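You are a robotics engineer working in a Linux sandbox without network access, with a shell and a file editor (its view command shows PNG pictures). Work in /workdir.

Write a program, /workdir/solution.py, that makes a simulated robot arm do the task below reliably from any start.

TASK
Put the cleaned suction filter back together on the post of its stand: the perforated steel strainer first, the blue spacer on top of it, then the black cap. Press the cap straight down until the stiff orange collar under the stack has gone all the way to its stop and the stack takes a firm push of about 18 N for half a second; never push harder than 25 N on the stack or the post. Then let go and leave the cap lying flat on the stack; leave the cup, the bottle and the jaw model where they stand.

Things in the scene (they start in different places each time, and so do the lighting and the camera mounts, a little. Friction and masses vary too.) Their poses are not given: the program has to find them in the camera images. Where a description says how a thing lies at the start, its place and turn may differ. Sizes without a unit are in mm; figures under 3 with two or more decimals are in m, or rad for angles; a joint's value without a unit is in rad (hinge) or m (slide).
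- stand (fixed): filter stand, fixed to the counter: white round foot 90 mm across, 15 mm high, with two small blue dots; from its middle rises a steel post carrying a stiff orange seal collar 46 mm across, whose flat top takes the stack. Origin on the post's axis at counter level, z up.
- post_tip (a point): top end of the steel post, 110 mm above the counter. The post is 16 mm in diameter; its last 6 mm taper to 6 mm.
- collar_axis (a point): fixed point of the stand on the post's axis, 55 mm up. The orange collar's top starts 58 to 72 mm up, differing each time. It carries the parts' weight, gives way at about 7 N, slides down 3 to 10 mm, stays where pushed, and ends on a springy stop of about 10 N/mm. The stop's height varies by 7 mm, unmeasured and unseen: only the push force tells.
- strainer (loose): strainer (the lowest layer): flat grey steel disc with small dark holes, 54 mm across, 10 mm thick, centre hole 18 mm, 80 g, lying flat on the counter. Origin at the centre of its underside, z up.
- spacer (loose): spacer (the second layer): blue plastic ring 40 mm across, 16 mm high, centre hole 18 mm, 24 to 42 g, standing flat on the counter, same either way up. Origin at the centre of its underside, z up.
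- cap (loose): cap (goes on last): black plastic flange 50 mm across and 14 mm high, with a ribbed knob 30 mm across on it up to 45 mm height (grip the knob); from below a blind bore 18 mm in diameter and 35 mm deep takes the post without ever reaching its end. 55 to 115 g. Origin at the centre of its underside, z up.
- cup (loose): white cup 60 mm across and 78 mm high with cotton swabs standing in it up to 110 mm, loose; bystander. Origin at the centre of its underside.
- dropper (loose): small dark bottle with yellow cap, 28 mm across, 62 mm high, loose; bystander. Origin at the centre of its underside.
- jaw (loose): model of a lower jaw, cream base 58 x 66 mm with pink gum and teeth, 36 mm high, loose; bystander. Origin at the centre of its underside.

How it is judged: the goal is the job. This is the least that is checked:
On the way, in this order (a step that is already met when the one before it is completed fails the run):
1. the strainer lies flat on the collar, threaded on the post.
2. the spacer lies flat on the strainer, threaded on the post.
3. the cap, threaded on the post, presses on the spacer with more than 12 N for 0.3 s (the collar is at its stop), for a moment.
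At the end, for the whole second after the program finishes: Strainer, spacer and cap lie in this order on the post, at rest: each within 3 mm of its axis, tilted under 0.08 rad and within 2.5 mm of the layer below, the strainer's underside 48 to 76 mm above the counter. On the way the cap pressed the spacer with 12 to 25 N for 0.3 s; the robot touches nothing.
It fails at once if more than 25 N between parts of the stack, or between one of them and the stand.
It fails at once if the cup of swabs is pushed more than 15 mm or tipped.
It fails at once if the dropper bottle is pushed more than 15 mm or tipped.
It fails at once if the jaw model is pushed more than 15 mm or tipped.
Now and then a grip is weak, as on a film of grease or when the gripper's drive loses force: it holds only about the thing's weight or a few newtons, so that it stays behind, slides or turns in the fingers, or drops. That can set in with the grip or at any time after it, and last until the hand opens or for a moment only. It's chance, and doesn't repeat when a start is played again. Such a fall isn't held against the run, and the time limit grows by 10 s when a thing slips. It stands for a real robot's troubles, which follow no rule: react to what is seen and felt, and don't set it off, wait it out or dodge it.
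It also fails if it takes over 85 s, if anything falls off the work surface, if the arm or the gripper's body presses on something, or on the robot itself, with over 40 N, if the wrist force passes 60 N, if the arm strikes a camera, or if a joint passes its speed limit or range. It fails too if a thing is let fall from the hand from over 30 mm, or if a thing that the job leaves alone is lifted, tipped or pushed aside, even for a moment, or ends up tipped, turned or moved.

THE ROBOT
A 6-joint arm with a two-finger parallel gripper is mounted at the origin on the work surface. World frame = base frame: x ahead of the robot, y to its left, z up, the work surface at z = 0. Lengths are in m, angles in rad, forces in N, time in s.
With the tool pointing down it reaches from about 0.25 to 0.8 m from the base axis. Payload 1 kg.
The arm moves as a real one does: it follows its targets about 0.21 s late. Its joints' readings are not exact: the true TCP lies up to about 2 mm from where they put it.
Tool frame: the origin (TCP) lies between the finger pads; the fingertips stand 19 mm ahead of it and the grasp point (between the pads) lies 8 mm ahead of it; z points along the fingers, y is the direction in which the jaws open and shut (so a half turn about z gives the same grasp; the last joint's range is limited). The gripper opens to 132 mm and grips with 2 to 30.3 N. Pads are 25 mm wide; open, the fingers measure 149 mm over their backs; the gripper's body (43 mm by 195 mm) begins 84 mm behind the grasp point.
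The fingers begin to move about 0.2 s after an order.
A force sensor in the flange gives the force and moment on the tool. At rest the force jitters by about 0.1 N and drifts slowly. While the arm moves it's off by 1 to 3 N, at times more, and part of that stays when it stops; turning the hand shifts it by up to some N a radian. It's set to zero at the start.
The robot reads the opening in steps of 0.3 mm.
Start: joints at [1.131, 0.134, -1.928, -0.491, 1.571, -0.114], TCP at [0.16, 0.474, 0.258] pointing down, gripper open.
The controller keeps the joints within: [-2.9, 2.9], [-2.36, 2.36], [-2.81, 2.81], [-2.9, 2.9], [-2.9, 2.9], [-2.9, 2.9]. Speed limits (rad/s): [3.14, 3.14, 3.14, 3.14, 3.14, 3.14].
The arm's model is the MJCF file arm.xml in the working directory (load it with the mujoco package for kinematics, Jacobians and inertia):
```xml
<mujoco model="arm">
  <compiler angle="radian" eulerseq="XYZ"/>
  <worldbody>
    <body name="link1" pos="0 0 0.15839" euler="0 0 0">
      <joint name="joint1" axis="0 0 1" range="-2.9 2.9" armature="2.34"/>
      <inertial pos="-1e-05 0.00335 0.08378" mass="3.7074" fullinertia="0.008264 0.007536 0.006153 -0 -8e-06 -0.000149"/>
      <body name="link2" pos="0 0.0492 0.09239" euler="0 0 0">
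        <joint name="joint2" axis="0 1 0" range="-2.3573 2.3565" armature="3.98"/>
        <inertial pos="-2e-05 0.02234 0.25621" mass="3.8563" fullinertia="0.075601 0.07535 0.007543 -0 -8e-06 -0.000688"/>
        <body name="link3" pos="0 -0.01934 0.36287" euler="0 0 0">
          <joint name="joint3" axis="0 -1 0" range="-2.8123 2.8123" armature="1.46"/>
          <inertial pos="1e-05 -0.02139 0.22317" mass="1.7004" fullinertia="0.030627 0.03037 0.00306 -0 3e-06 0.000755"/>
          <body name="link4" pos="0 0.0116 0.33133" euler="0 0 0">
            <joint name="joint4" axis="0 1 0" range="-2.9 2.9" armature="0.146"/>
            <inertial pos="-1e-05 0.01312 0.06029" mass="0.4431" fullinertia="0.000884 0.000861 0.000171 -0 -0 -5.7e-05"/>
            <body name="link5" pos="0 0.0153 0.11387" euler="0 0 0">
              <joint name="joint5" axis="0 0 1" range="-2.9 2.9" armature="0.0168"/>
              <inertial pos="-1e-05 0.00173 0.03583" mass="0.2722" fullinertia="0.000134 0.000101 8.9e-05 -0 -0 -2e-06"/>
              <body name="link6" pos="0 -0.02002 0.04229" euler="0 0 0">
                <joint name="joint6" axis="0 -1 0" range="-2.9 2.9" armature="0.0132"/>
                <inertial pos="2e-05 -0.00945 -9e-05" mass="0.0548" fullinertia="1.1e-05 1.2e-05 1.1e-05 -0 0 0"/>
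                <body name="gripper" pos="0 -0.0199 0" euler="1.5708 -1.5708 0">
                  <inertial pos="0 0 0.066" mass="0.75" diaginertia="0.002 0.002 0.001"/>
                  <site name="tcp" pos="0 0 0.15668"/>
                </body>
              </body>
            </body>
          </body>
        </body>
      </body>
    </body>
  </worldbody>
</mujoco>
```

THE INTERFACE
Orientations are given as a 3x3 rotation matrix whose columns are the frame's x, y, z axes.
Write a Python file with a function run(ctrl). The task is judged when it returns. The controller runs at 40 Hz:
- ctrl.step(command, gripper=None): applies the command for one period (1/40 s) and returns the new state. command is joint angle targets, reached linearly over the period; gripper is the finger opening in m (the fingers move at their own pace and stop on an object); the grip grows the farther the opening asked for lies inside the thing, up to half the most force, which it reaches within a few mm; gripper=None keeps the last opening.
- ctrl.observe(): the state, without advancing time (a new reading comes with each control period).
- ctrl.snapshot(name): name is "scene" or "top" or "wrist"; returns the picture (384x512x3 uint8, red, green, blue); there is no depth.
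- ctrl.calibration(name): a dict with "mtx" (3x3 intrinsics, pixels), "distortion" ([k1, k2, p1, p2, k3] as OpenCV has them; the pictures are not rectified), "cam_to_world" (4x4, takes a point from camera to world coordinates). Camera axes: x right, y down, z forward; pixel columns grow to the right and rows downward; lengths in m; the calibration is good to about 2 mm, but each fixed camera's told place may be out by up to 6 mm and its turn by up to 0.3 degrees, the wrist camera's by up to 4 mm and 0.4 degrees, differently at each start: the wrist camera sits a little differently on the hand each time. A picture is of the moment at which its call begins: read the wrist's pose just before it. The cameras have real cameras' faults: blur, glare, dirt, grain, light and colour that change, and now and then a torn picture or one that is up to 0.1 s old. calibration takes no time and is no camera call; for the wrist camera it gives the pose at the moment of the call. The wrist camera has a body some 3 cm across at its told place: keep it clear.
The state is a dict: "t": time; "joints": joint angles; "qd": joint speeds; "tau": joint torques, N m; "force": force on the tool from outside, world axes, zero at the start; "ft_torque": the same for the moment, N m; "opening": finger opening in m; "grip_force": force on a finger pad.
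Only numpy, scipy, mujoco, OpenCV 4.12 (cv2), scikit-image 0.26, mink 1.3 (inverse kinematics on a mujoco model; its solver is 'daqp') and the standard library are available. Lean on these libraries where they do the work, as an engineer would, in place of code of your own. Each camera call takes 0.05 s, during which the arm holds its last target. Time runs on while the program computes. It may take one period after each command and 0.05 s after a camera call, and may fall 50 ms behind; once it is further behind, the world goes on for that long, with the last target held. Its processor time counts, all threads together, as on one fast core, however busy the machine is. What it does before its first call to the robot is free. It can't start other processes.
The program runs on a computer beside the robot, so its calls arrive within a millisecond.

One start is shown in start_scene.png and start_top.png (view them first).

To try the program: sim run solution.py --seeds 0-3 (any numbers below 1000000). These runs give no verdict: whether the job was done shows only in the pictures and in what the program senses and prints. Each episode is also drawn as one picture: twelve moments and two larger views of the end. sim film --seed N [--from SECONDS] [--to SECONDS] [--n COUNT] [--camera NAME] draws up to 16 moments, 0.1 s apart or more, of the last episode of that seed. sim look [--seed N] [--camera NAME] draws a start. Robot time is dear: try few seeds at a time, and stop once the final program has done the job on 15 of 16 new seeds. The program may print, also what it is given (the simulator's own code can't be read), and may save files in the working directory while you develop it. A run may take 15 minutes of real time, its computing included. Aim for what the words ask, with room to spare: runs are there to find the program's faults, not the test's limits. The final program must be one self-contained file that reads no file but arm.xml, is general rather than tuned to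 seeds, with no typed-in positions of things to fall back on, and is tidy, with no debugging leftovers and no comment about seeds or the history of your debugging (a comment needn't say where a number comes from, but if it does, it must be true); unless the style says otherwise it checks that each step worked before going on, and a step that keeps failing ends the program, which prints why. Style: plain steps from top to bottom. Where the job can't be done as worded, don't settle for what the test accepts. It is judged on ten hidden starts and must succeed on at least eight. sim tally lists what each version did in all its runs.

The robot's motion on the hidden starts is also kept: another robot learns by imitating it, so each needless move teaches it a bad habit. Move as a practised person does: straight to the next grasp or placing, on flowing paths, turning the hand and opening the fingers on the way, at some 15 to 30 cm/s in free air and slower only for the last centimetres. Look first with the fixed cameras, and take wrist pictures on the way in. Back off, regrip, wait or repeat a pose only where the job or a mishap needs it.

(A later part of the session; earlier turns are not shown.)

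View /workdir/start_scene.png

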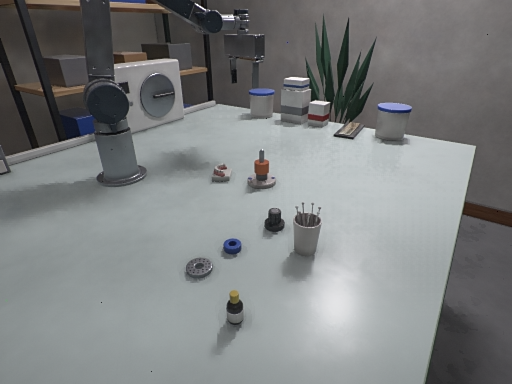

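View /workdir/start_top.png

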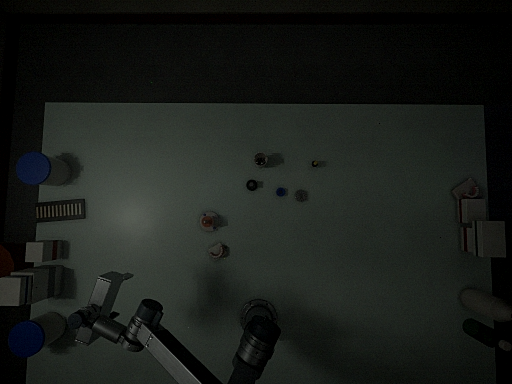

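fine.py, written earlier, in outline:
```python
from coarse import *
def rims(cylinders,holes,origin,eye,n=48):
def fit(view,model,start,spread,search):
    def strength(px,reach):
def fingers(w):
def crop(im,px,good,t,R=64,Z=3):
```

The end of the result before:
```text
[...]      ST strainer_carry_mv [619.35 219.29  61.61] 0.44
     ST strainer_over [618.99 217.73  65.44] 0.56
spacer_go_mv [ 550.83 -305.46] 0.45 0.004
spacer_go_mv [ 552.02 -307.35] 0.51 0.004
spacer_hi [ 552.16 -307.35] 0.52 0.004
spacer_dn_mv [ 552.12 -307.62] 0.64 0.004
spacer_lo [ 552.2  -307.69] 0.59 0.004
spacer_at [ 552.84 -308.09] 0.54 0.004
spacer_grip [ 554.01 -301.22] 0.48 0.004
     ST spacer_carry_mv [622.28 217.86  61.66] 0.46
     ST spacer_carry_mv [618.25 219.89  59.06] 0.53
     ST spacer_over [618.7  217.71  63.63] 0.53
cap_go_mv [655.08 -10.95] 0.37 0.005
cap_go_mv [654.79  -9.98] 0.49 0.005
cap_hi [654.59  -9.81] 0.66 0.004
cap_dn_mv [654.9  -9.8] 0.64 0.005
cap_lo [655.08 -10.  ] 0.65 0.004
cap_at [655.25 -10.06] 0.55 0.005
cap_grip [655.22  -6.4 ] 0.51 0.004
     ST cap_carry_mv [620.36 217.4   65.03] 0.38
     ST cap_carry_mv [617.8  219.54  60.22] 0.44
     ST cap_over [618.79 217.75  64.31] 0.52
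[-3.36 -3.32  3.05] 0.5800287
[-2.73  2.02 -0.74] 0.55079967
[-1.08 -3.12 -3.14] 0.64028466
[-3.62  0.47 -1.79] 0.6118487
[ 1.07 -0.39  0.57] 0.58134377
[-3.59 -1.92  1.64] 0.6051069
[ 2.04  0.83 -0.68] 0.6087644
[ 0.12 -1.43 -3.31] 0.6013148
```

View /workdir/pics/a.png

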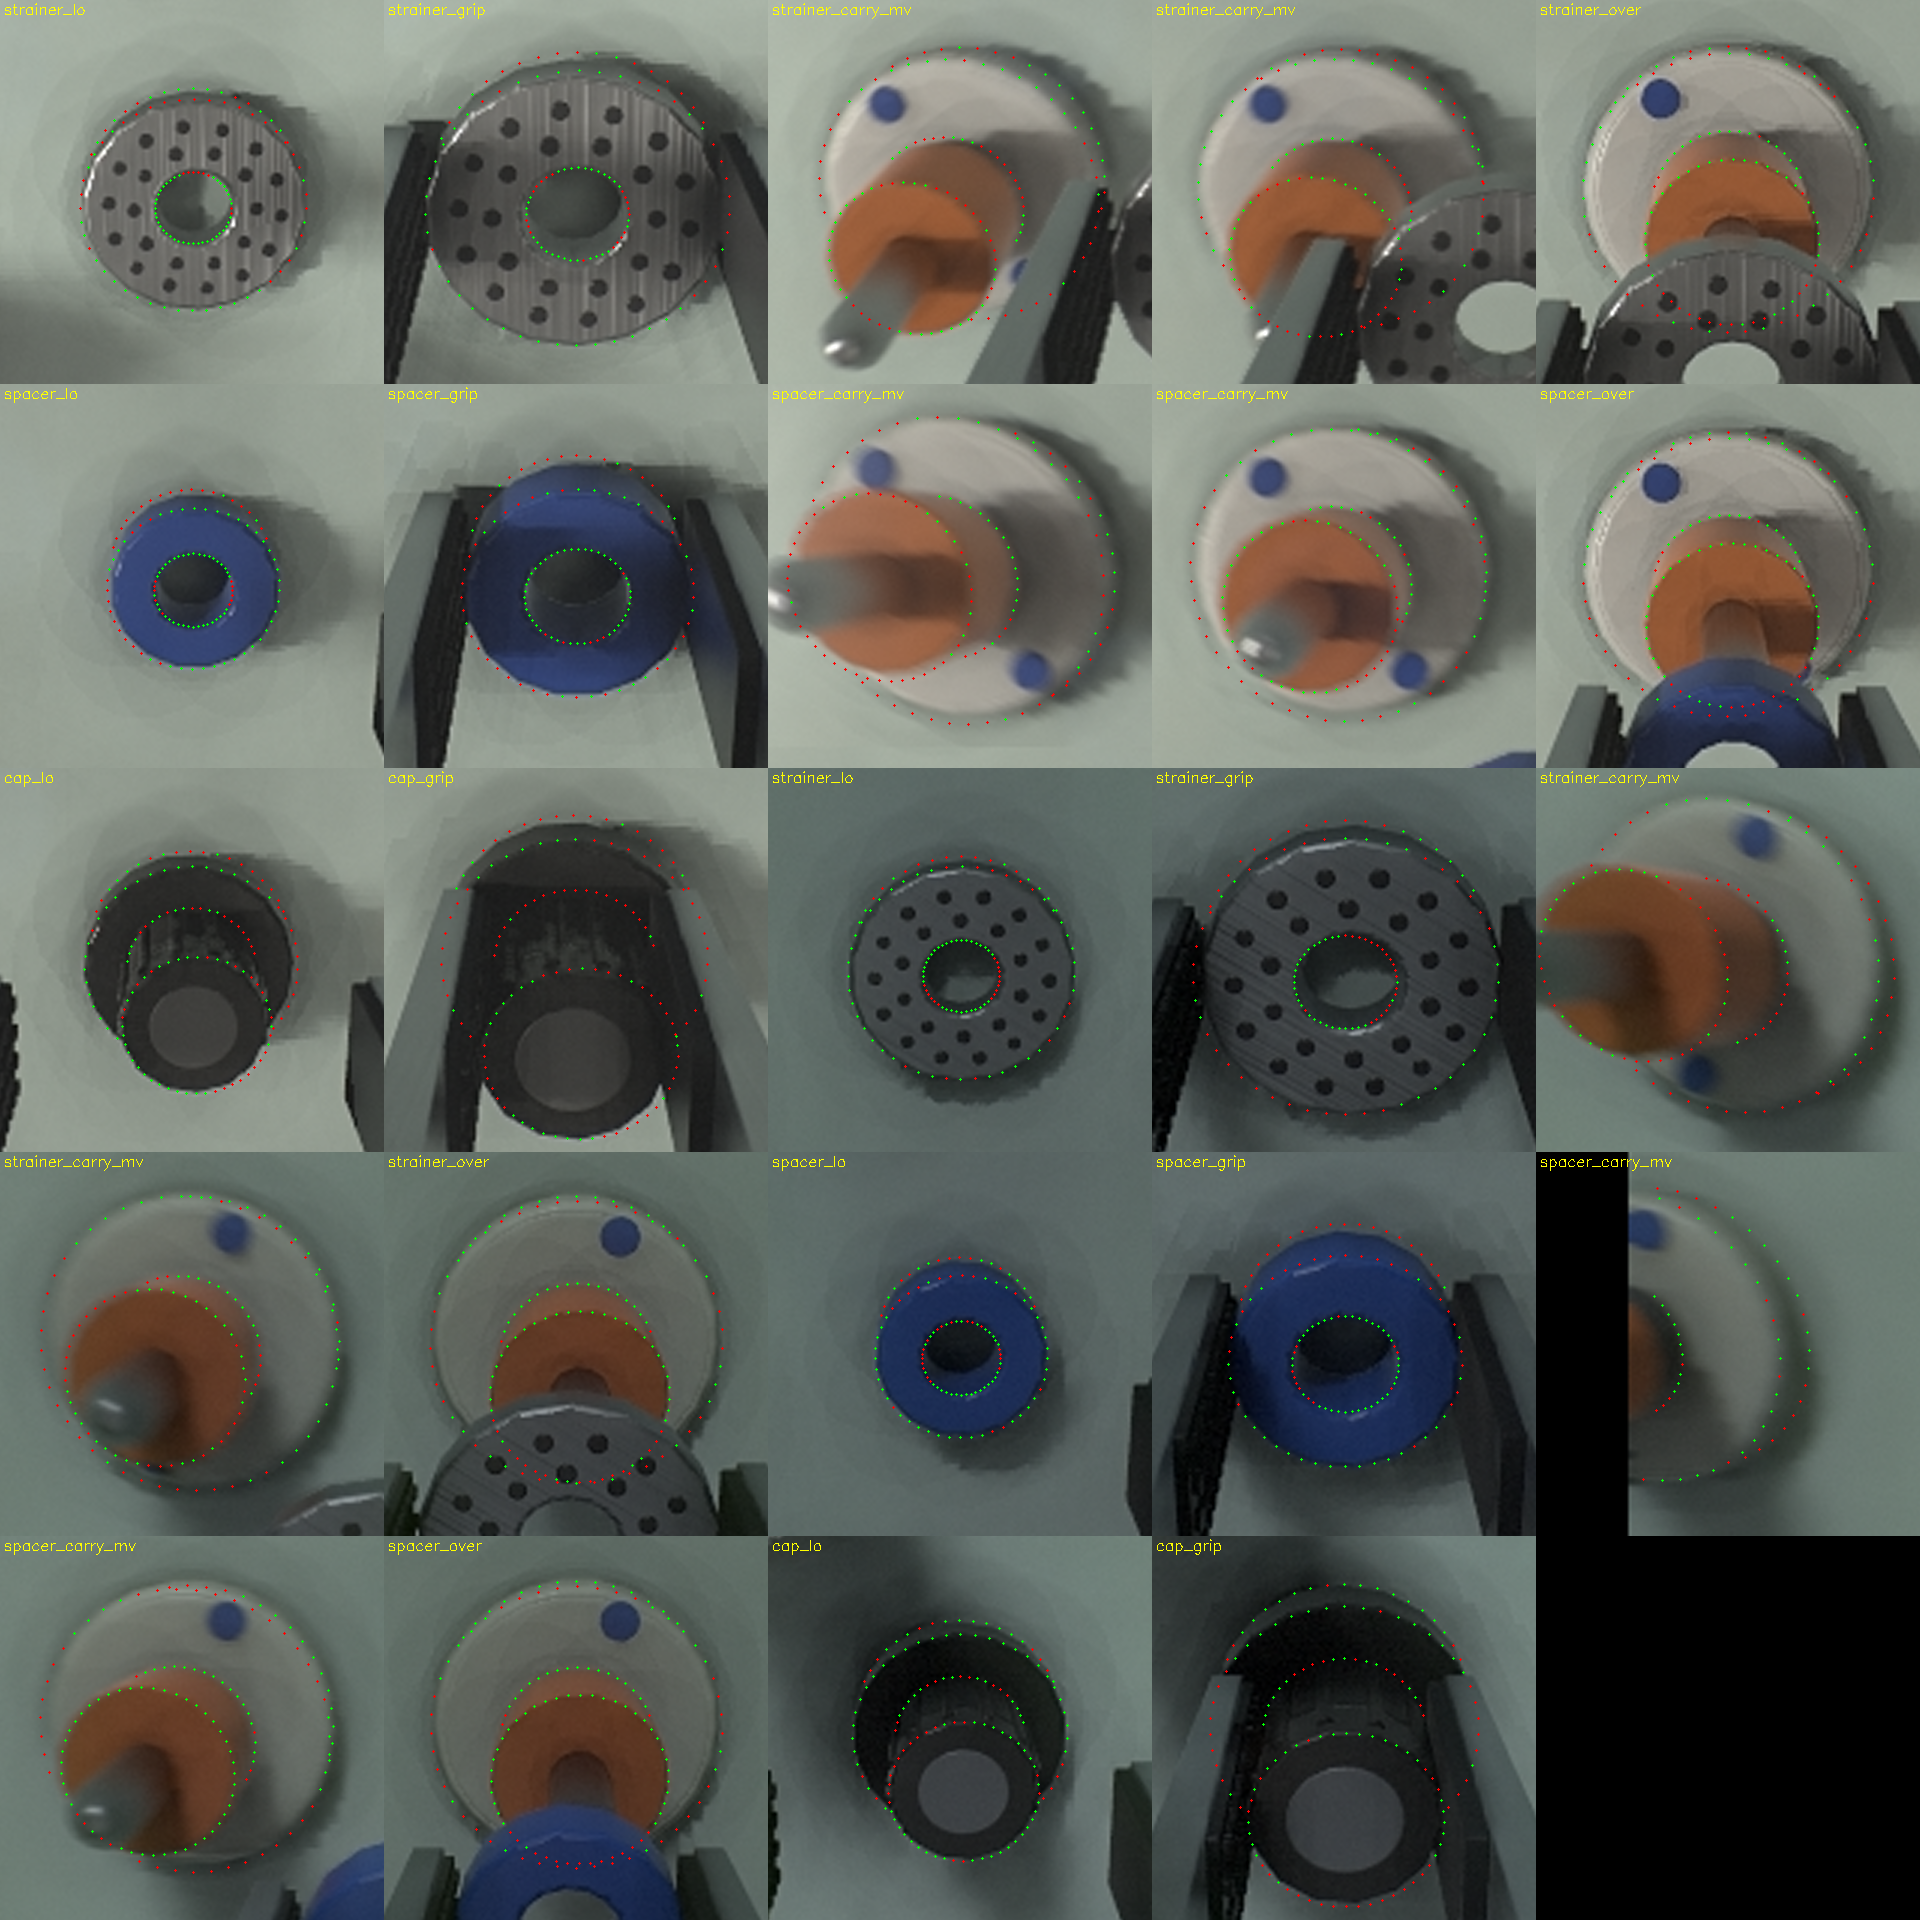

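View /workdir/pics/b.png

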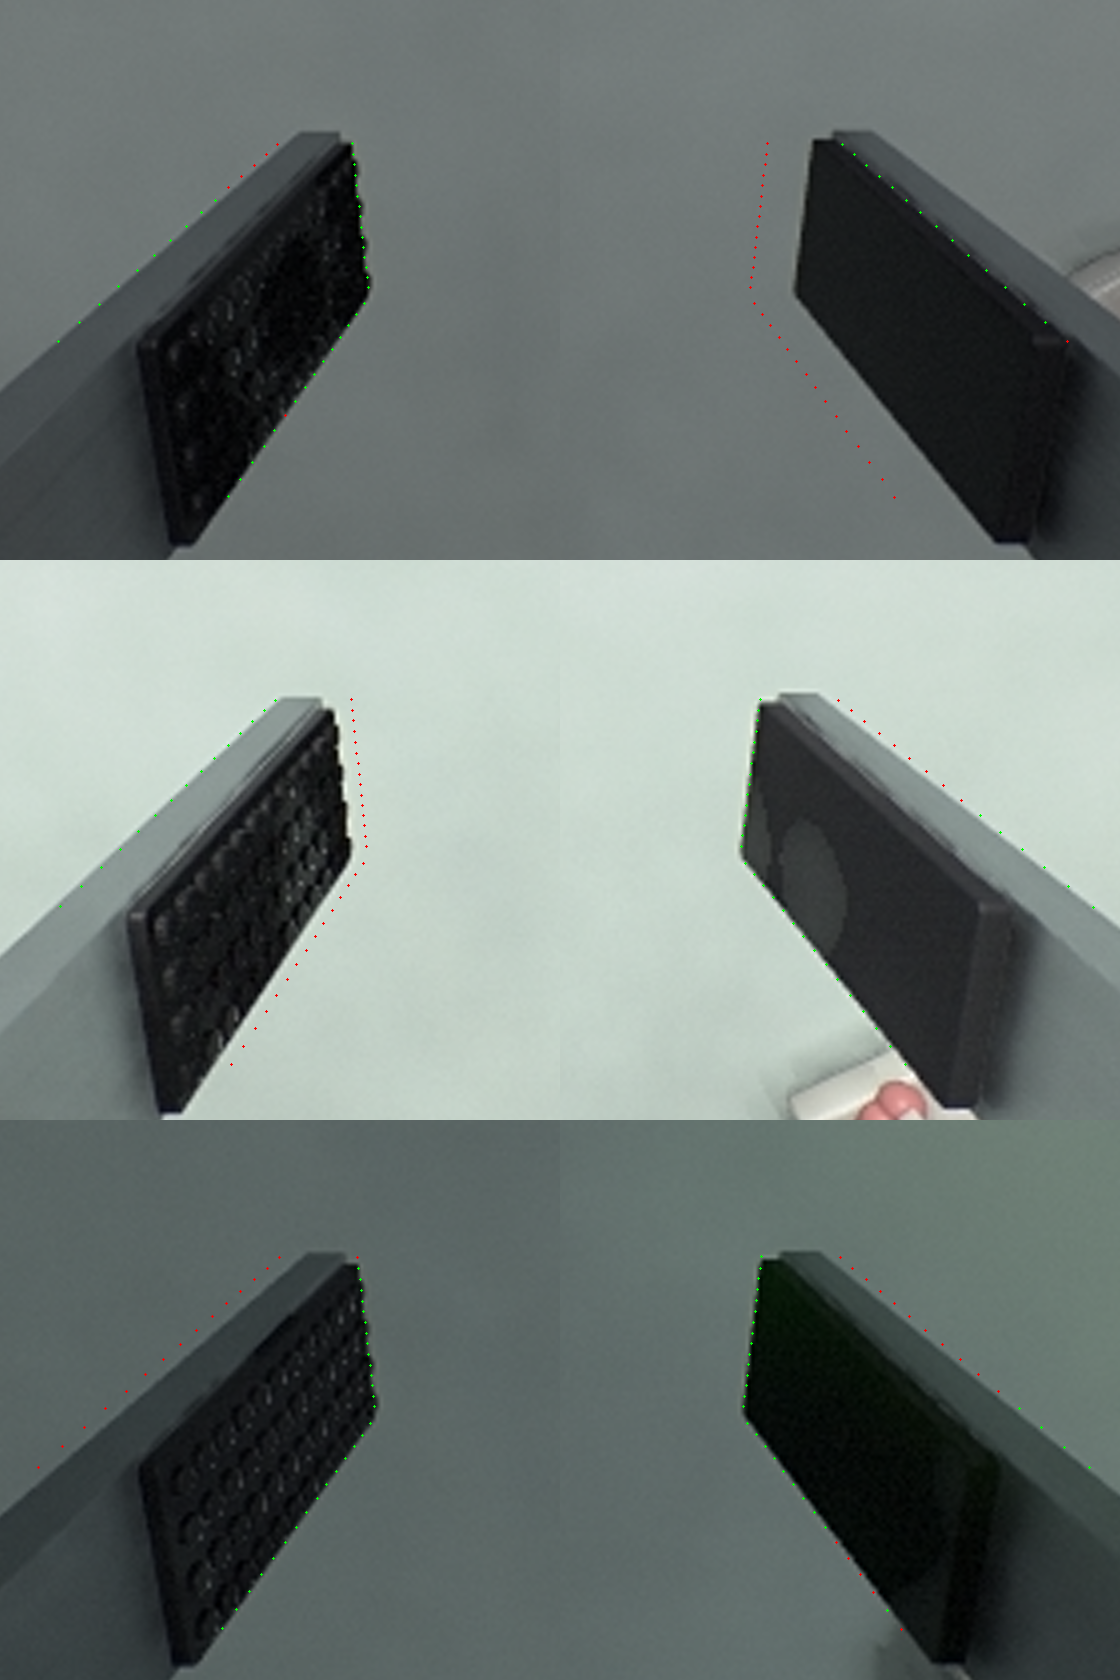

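```bash
cd /workdir; cat > fine2.py <<'E'
from fine import *
def fit(view,model,start,span):
    start,span=np.array(start,float),np.array(span,float)
    pts,tan,seen=model(start)
    px=view.project(pts); seen=seen&(px>3).all(1)&(px<[508,345]).all(1)
    if seen.sum()<20: return start,0,px[seen],np.zeros(seen.sum(),bool)
    pix=lambda p:view.project(model(p)[0][seen])
    px=px[seen]; t=view.project(pts[seen]+1e-4*tan[seen])-px; nrm=t[:,::-1]*[1,-1]/np.linalg.norm(t,axis=1,keepdims=True)
    img=cv2.GaussianBlur(view.image,(0,0),.8)
    def strength(px,reach):
        d=np.arange(-reach-.5,reach+.6,.5)
        prof=sample(img,px[:,None]+d[None,:,None]*nrm[:,None])
        return d[1:-1],np.linalg.norm(prof[:,2:]-prof[:,:-2],axis=-1)/(prof.mean((1,2))[:,None]+12)
    J=np.stack([((pix(start+s*.01)-px)*nrm).sum(1)/.01 for s in np.diag(span)],1)
    reach=int(np.abs(J).sum(1).max()+1); i=np.arange(len(px))
    d,e=strength(px,reach); e=e/(e+.08)
    grid=np.stack(np.meshgrid(*[np.linspace(-1,1,2*int(m/1.3)+3) for m in np.abs(J).max(0)]),-1).reshape(-1,len(span))
    u=grid[e[i,np.rint((grid@J.T+reach)*2).astype(int)].mean(1).argmax()]
    for reach in (3,2):
        d,e=strength(pix(start+u*span),reach)
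        k=np.clip(e.argmax(1),1,len(d)-2); a,b,c=e[i,k-1],e[i,k],e[i,k+1]
        off=d[k]+.25*np.clip((c-a)/np.maximum(2*b-a-c,1e-6),-1,1)
        w0=(b>=a)*(b>=c)*b**2/(b**2+.06**2); step=np.zeros(len(u))
        for _ in range(4):
            w=w0/(1+((off-J@step)/(.5*reach))**2)
            step=np.linalg.solve((J.T*w)@J+np.eye(len(u)),(J.T*w)@off-u)
        u=u+step
    good=np.abs(off-J@step)<1
    return start+u*span,np.mean(w0*good),pix(start+u*span),good&(w0>.4)
def fingers(w):
    P=[];T=[]
    for s in(-1,1):
        for a,b in (((-12.5,w/2,17),(-12.5,w/2,-25)),((-11,w/2,19),(10,w/2,19))):
            a=np.array(a)*[1,s,1];b=np.array(b)*[1,s,1]
            P.append(np.linspace(a,b,20));T.append(np.tile((b-a)/np.linalg.norm(b-a),(20,1)))
    return np.vstack(P)*MM,np.vstack(T)
MOUNT=np.array([[ 0.0003,-0.9638,-0.2666,0.0723],[1,0.0003,0.0002,-0.0041],[-0.0002,-0.2666,0.9638,-0.137],[0,0,0,1]])
def cal(im,c,w):
    v=View(im,c); v.pose=MOUNT; P,T=fingers(w); return fit(v,lambda q:(P-q,T,np.ones(len(P),bool)),[0,0,0],[.006]*3)
SH['cap'][1].append((9,45))
if __name__=='__main__':
    import pickle,glob,time
    np.set_printoptions(precision=2,suppress=True)
    for f in sorted(glob.glob('d/p*.pkl')):
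        p=pickle.load(open(f,'rb')); r=cal(p['wrist'][1][0],p['wrist'][0],131.7); print(r[0]*1e3,r[1])
    ims=[]
    for f in sorted(glob.glob('d/m*.pkl')):
        p=pickle.load(open(f,'rb')); dm=cal(p['wrist'][1][0],p['wrist'][0],131.7)[0]; print(dm*1e3)
        for t,s,T,c,im in p['I']:
            v=View(im,c); v.pose[:3,3]+=T[:3,:3]@dm; n=t.split('_')[0]; eye=v.pose[:3,3]
            if t.endswith('hi'): print('  cal',cal(im,c,s['opening']*1e3)[0]*1e3)
            if 'carry' not in t and 'over' not in t:
                t0=time.process_time()
                r=fit(v,lambda q:rims(*SH[n],np.r_[q,0],eye),p['o'][n][0],[.012,.012]); t1=time.process_time()-t0
                r3=fit(v,lambda q:rims(*SH[n],q,eye),[*r[0],0],[.004,.004,.006])
                print(t,r[0]*1e3,'%.2f'%r[1],'%.3f'%t1,r3[0]*1e3,'%.2f'%r3[1],(r[0]-T[:2,3])*1e3 if 'grip' in t else '')
                if t.endswith('lo') or t.endswith('grip'): ims.append(crop(im,r[2],r[3],t))
            else:
                r=fit(v,lambda q:rims([(44.5,0,15),(23,q[2]/MM-36,q[2]/MM)],[],np.r_[q[:2],0],eye),[*p['o']['stand'][0],.065],[.012,.012,.007])
                r2=fit(v,lambda q:rims([(44.5,0,15),(23,q[2]/MM-q[3],q[2]/MM)],[],np.r_[q[:2],0],eye),[*r[0],36],[.002,.002,.007,8])
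                print('     ST',t,r[0]*1e3,'%.2f'%r[1],r2[0]*[1e3,1e3,1e3,1])
                if n!='cap': ims.append(crop(im,r[2],r[3],t))
    sheet(ims,'pics/a.png',5)
E
python fine2.py
```

View /workdir/pics/a.png

```text
[-1.02  0.28  4.  ] 0.99320966
[ 1.31 -0.87  3.34] 0.9825462
[0.79 3.   2.9 ] 0.9821833
[ 2.24 -0.22  1.75] 0.9806836
[-1.58  0.21 -0.84] 0.98205453
[-0.61 -0.91  4.96] 0.9789829
[-3.52 -0.6   0.65] 0.99485123
[-0.65  1.29  3.15] 0.9789978
[ 2.24 -0.22  1.75]
strainer_go_mv [631.47   0.57] 0.58 0.006 [631.78   0.16  -0.74] 0.58 
strainer_go_mv [633.27   3.25] 0.63 0.003 [633.14   3.11  -1.  ] 0.64 
  cal [ 2.16 -0.22  1.94]
strainer_hi [634.08   3.33] 0.65 0.003 [633.09   3.29  -2.83] 0.65 
strainer_dn_mv [634.37   3.54] 0.55 0.007 [632.48   3.38  -4.84] 0.66 
strainer_lo [634.87   3.36] 0.52 0.007 [632.06   3.38  -6.45] 0.68 
strainer_at [636.35   2.63] 0.47 0.003 [633.59   2.75  -3.97] 0.42 
strainer_grip [636.7   6.1] 0.43 0.007 [633.21   6.68  -5.3 ] 0.49 [-2.04 -1.2 ]
     ST strainer_carry_mv [590.27 113.46  60.62] 0.44 [590.6  113.15  60.57  30.67]
     ST strainer_carry_mv [589.22 112.55  61.12] 0.38 [589.81 112.48  60.89  31.44]
     ST strainer_over [588.07 112.94  56.16] 0.53 [588.07 112.88  54.79  32.69]
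spacer_go_mv [505.08 -47.58] 0.59 0.011 [498.73 -49.31  -9.49] 0.79 
spacer_go_mv [504.87 -48.17] 0.47 0.014 [499.2  -49.24 -12.13] 0.74 
  cal [ 2.26 -0.26  1.88]
spacer_hi [504.81 -48.84] 0.55 0.015 [502.19 -48.78  -8.69] 0.67 
spacer_dn_mv [505.41 -48.44] 0.45 0.015 [501.8  -49.01  -9.79] 0.60 
spacer_lo [505.7  -48.53] 0.55 0.015 [503.04 -49.29  -6.52] 0.59 
spacer_at [506.82 -48.9 ] 0.37 0.015 [502.77 -49.31  -6.5 ] 0.63 
spacer_grip [506.02 -45.56] 0.38 0.015 [503.06 -45.8   -5.66] 0.64 [-2.74 -0.37]
     ST spacer_carry_mv [590.09 112.93  62.34] 0.30 [590.41 113.51  56.88  31.76]
     ST spacer_carry_mv [589.17 113.82  55.21] 0.54 [589.25 113.56  55.52  33.23]
     ST spacer_over [588.07 112.78  56.48] 0.55 [588.26 112.8   55.96  32.67]
cap_go_mv [ 551.75 -253.63] 0.42 0.017 [ 549.77 -259.71   -9.37] 0.55 
cap_go_mv [ 552.81 -255.85] 0.47 0.016 [ 550.28 -257.46   -8.75] 0.59 
  cal [ 2.34 -0.3   1.98]
cap_hi [ 553.29 -255.66] 0.64 0.016 [ 551.11 -255.85   -6.67] 0.73 
cap_dn_mv [ 557.8  -255.46] 0.36 0.016 [ 551.64 -255.46  -13.62] 0.62 
cap_lo [ 554.44 -256.45] 0.35 0.016 [ 551.51 -255.97   -5.46] 0.74 
cap_at [ 554.69 -256.23] 0.32 0.017 [ 551.74 -255.86   -4.62] 0.67 
cap_grip [ 554.82 -253.31] 0.34 0.017 [ 552.15 -252.98   -4.34] 0.57 [-5.02 -0.85]
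     ST cap_carry_mv [590.09 117.22  55.29] 0.35 [590.21 117.02  55.29  32.8 ]
     ST cap_carry_mv [588.65 114.33  54.86] 0.52 [589.54 113.16  57.02  30.57]
     ST cap_over [588.18 112.81  57.08] 0.53 [588.26 112.81  56.55  32.91]
[0.79 3.   2.9 ]
strainer_go_mv [506.56  -5.57] 0.47 0.003 [508.27 -10.27  -7.11] 0.58 
strainer_go_mv [509.15  -5.97] 0.68 0.015 [509.18  -5.92   0.25] 0.69 
  cal [0.67 2.96 2.84]
strainer_hi [509.5   -6.11] 0.71 0.015 [509.    -6.14  -2.12] 0.73 
strainer_dn_mv [509.93  -6.29] 0.63 0.011 [508.78  -6.14  -3.92] 0.74 
strainer_lo [510.34  -6.39] 0.53 0.015 [508.67  -6.29  -4.77] 0.64 
strainer_at [509.93  -6.35] 0.36 0.016 [508.04  -6.31  -6.37] 0.48 
strainer_grip [511.39  -3.84] 0.33 0.015 [507.81  -3.22  -7.04] 0.41 [-1.13 -1.16]
     ST strainer_carry_mv [620.93 218.29  56.21] 0.39 [621.02 217.7   57.52  36.62]
     ST strainer_carry_mv [620.34 215.88  59.9 ] 0.44 [620.4  215.8   59.85  33.17]
     ST strainer_over [620.35 214.82  65.02] 0.54 [620.45 214.8   64.97  33.63]
spacer_go_mv [ 552.54 -307.6 ] 0.46 0.015 [ 550.46 -314.85  -11.25] 0.65 
spacer_go_mv [ 553.62 -309.69] 0.54 0.015 [ 551.62 -311.08   -7.91] 0.68 
  cal [0.72 2.93 2.76]
spacer_hi [ 554.21 -310.04] 0.50 0.015 [ 551.94 -310.2    -8.33] 0.58 
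spacer_dn_mv [ 554.36 -310.18] 0.50 0.013 [ 551.78 -310.41   -6.9 ] 0.66 
spacer_lo [ 554.8  -310.85] 0.42 0.015 [ 551.67 -310.77   -6.97] 0.58 
spacer_at [ 556.82 -311.52] 0.23 0.015 [ 551.31 -311.01   -7.24] 0.53 
spacer_grip [ 556.4  -304.23] 0.38 0.015 [ 551.77 -304.07   -8.27] 0.49 [ 0.17 -0.45]
     ST spacer_carry_mv [623.53 212.49  60.75] 0.44 [623.09 212.6   60.8   35.94]
     ST spacer_carry_mv [619.76 216.54  58.48] 0.54 [620.04 216.15  58.87  32.43]
     ST spacer_over [619.96 214.76  62.49] 0.52 [620.08 214.74  62.39  32.96]
cap_go_mv [656.86 -14.27] 0.42 0.016 [655.83  -8.5   -9.69] 0.57 
cap_go_mv [656.6 -13.1] 0.56 0.016 [655.05 -12.12  -6.49] 0.65 
  cal [0.76 2.9  2.66]
cap_hi [656.4  -12.63] 0.70 0.016 [654.41 -12.85  -6.81] 0.75 
cap_dn_mv [656.87 -12.69] 0.62 0.016 [654.67 -12.89  -6.12] 0.74 
cap_lo [657.22 -12.81] 0.54 0.016 [655.12 -13.01  -5.28] 0.79 
cap_at [658.3  -12.78] 0.41 0.017 [655.35 -13.13  -4.65] 0.78 
cap_grip [658.05  -9.26] 0.40 0.017 [655.63  -9.29  -4.31] 0.69 [-0.47 -0.52]
     ST cap_carry_mv [618.99 218.31  57.94] 0.36 [619.06 218.28  57.87  41.57]
     ST cap_carry_mv [619.31 216.04  59.87] 0.46 [619.42 216.09  58.89  33.96]
     ST cap_over [620.04 214.82  63.28] 0.51 [620.11 214.79  63.09  33.1 ]
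```

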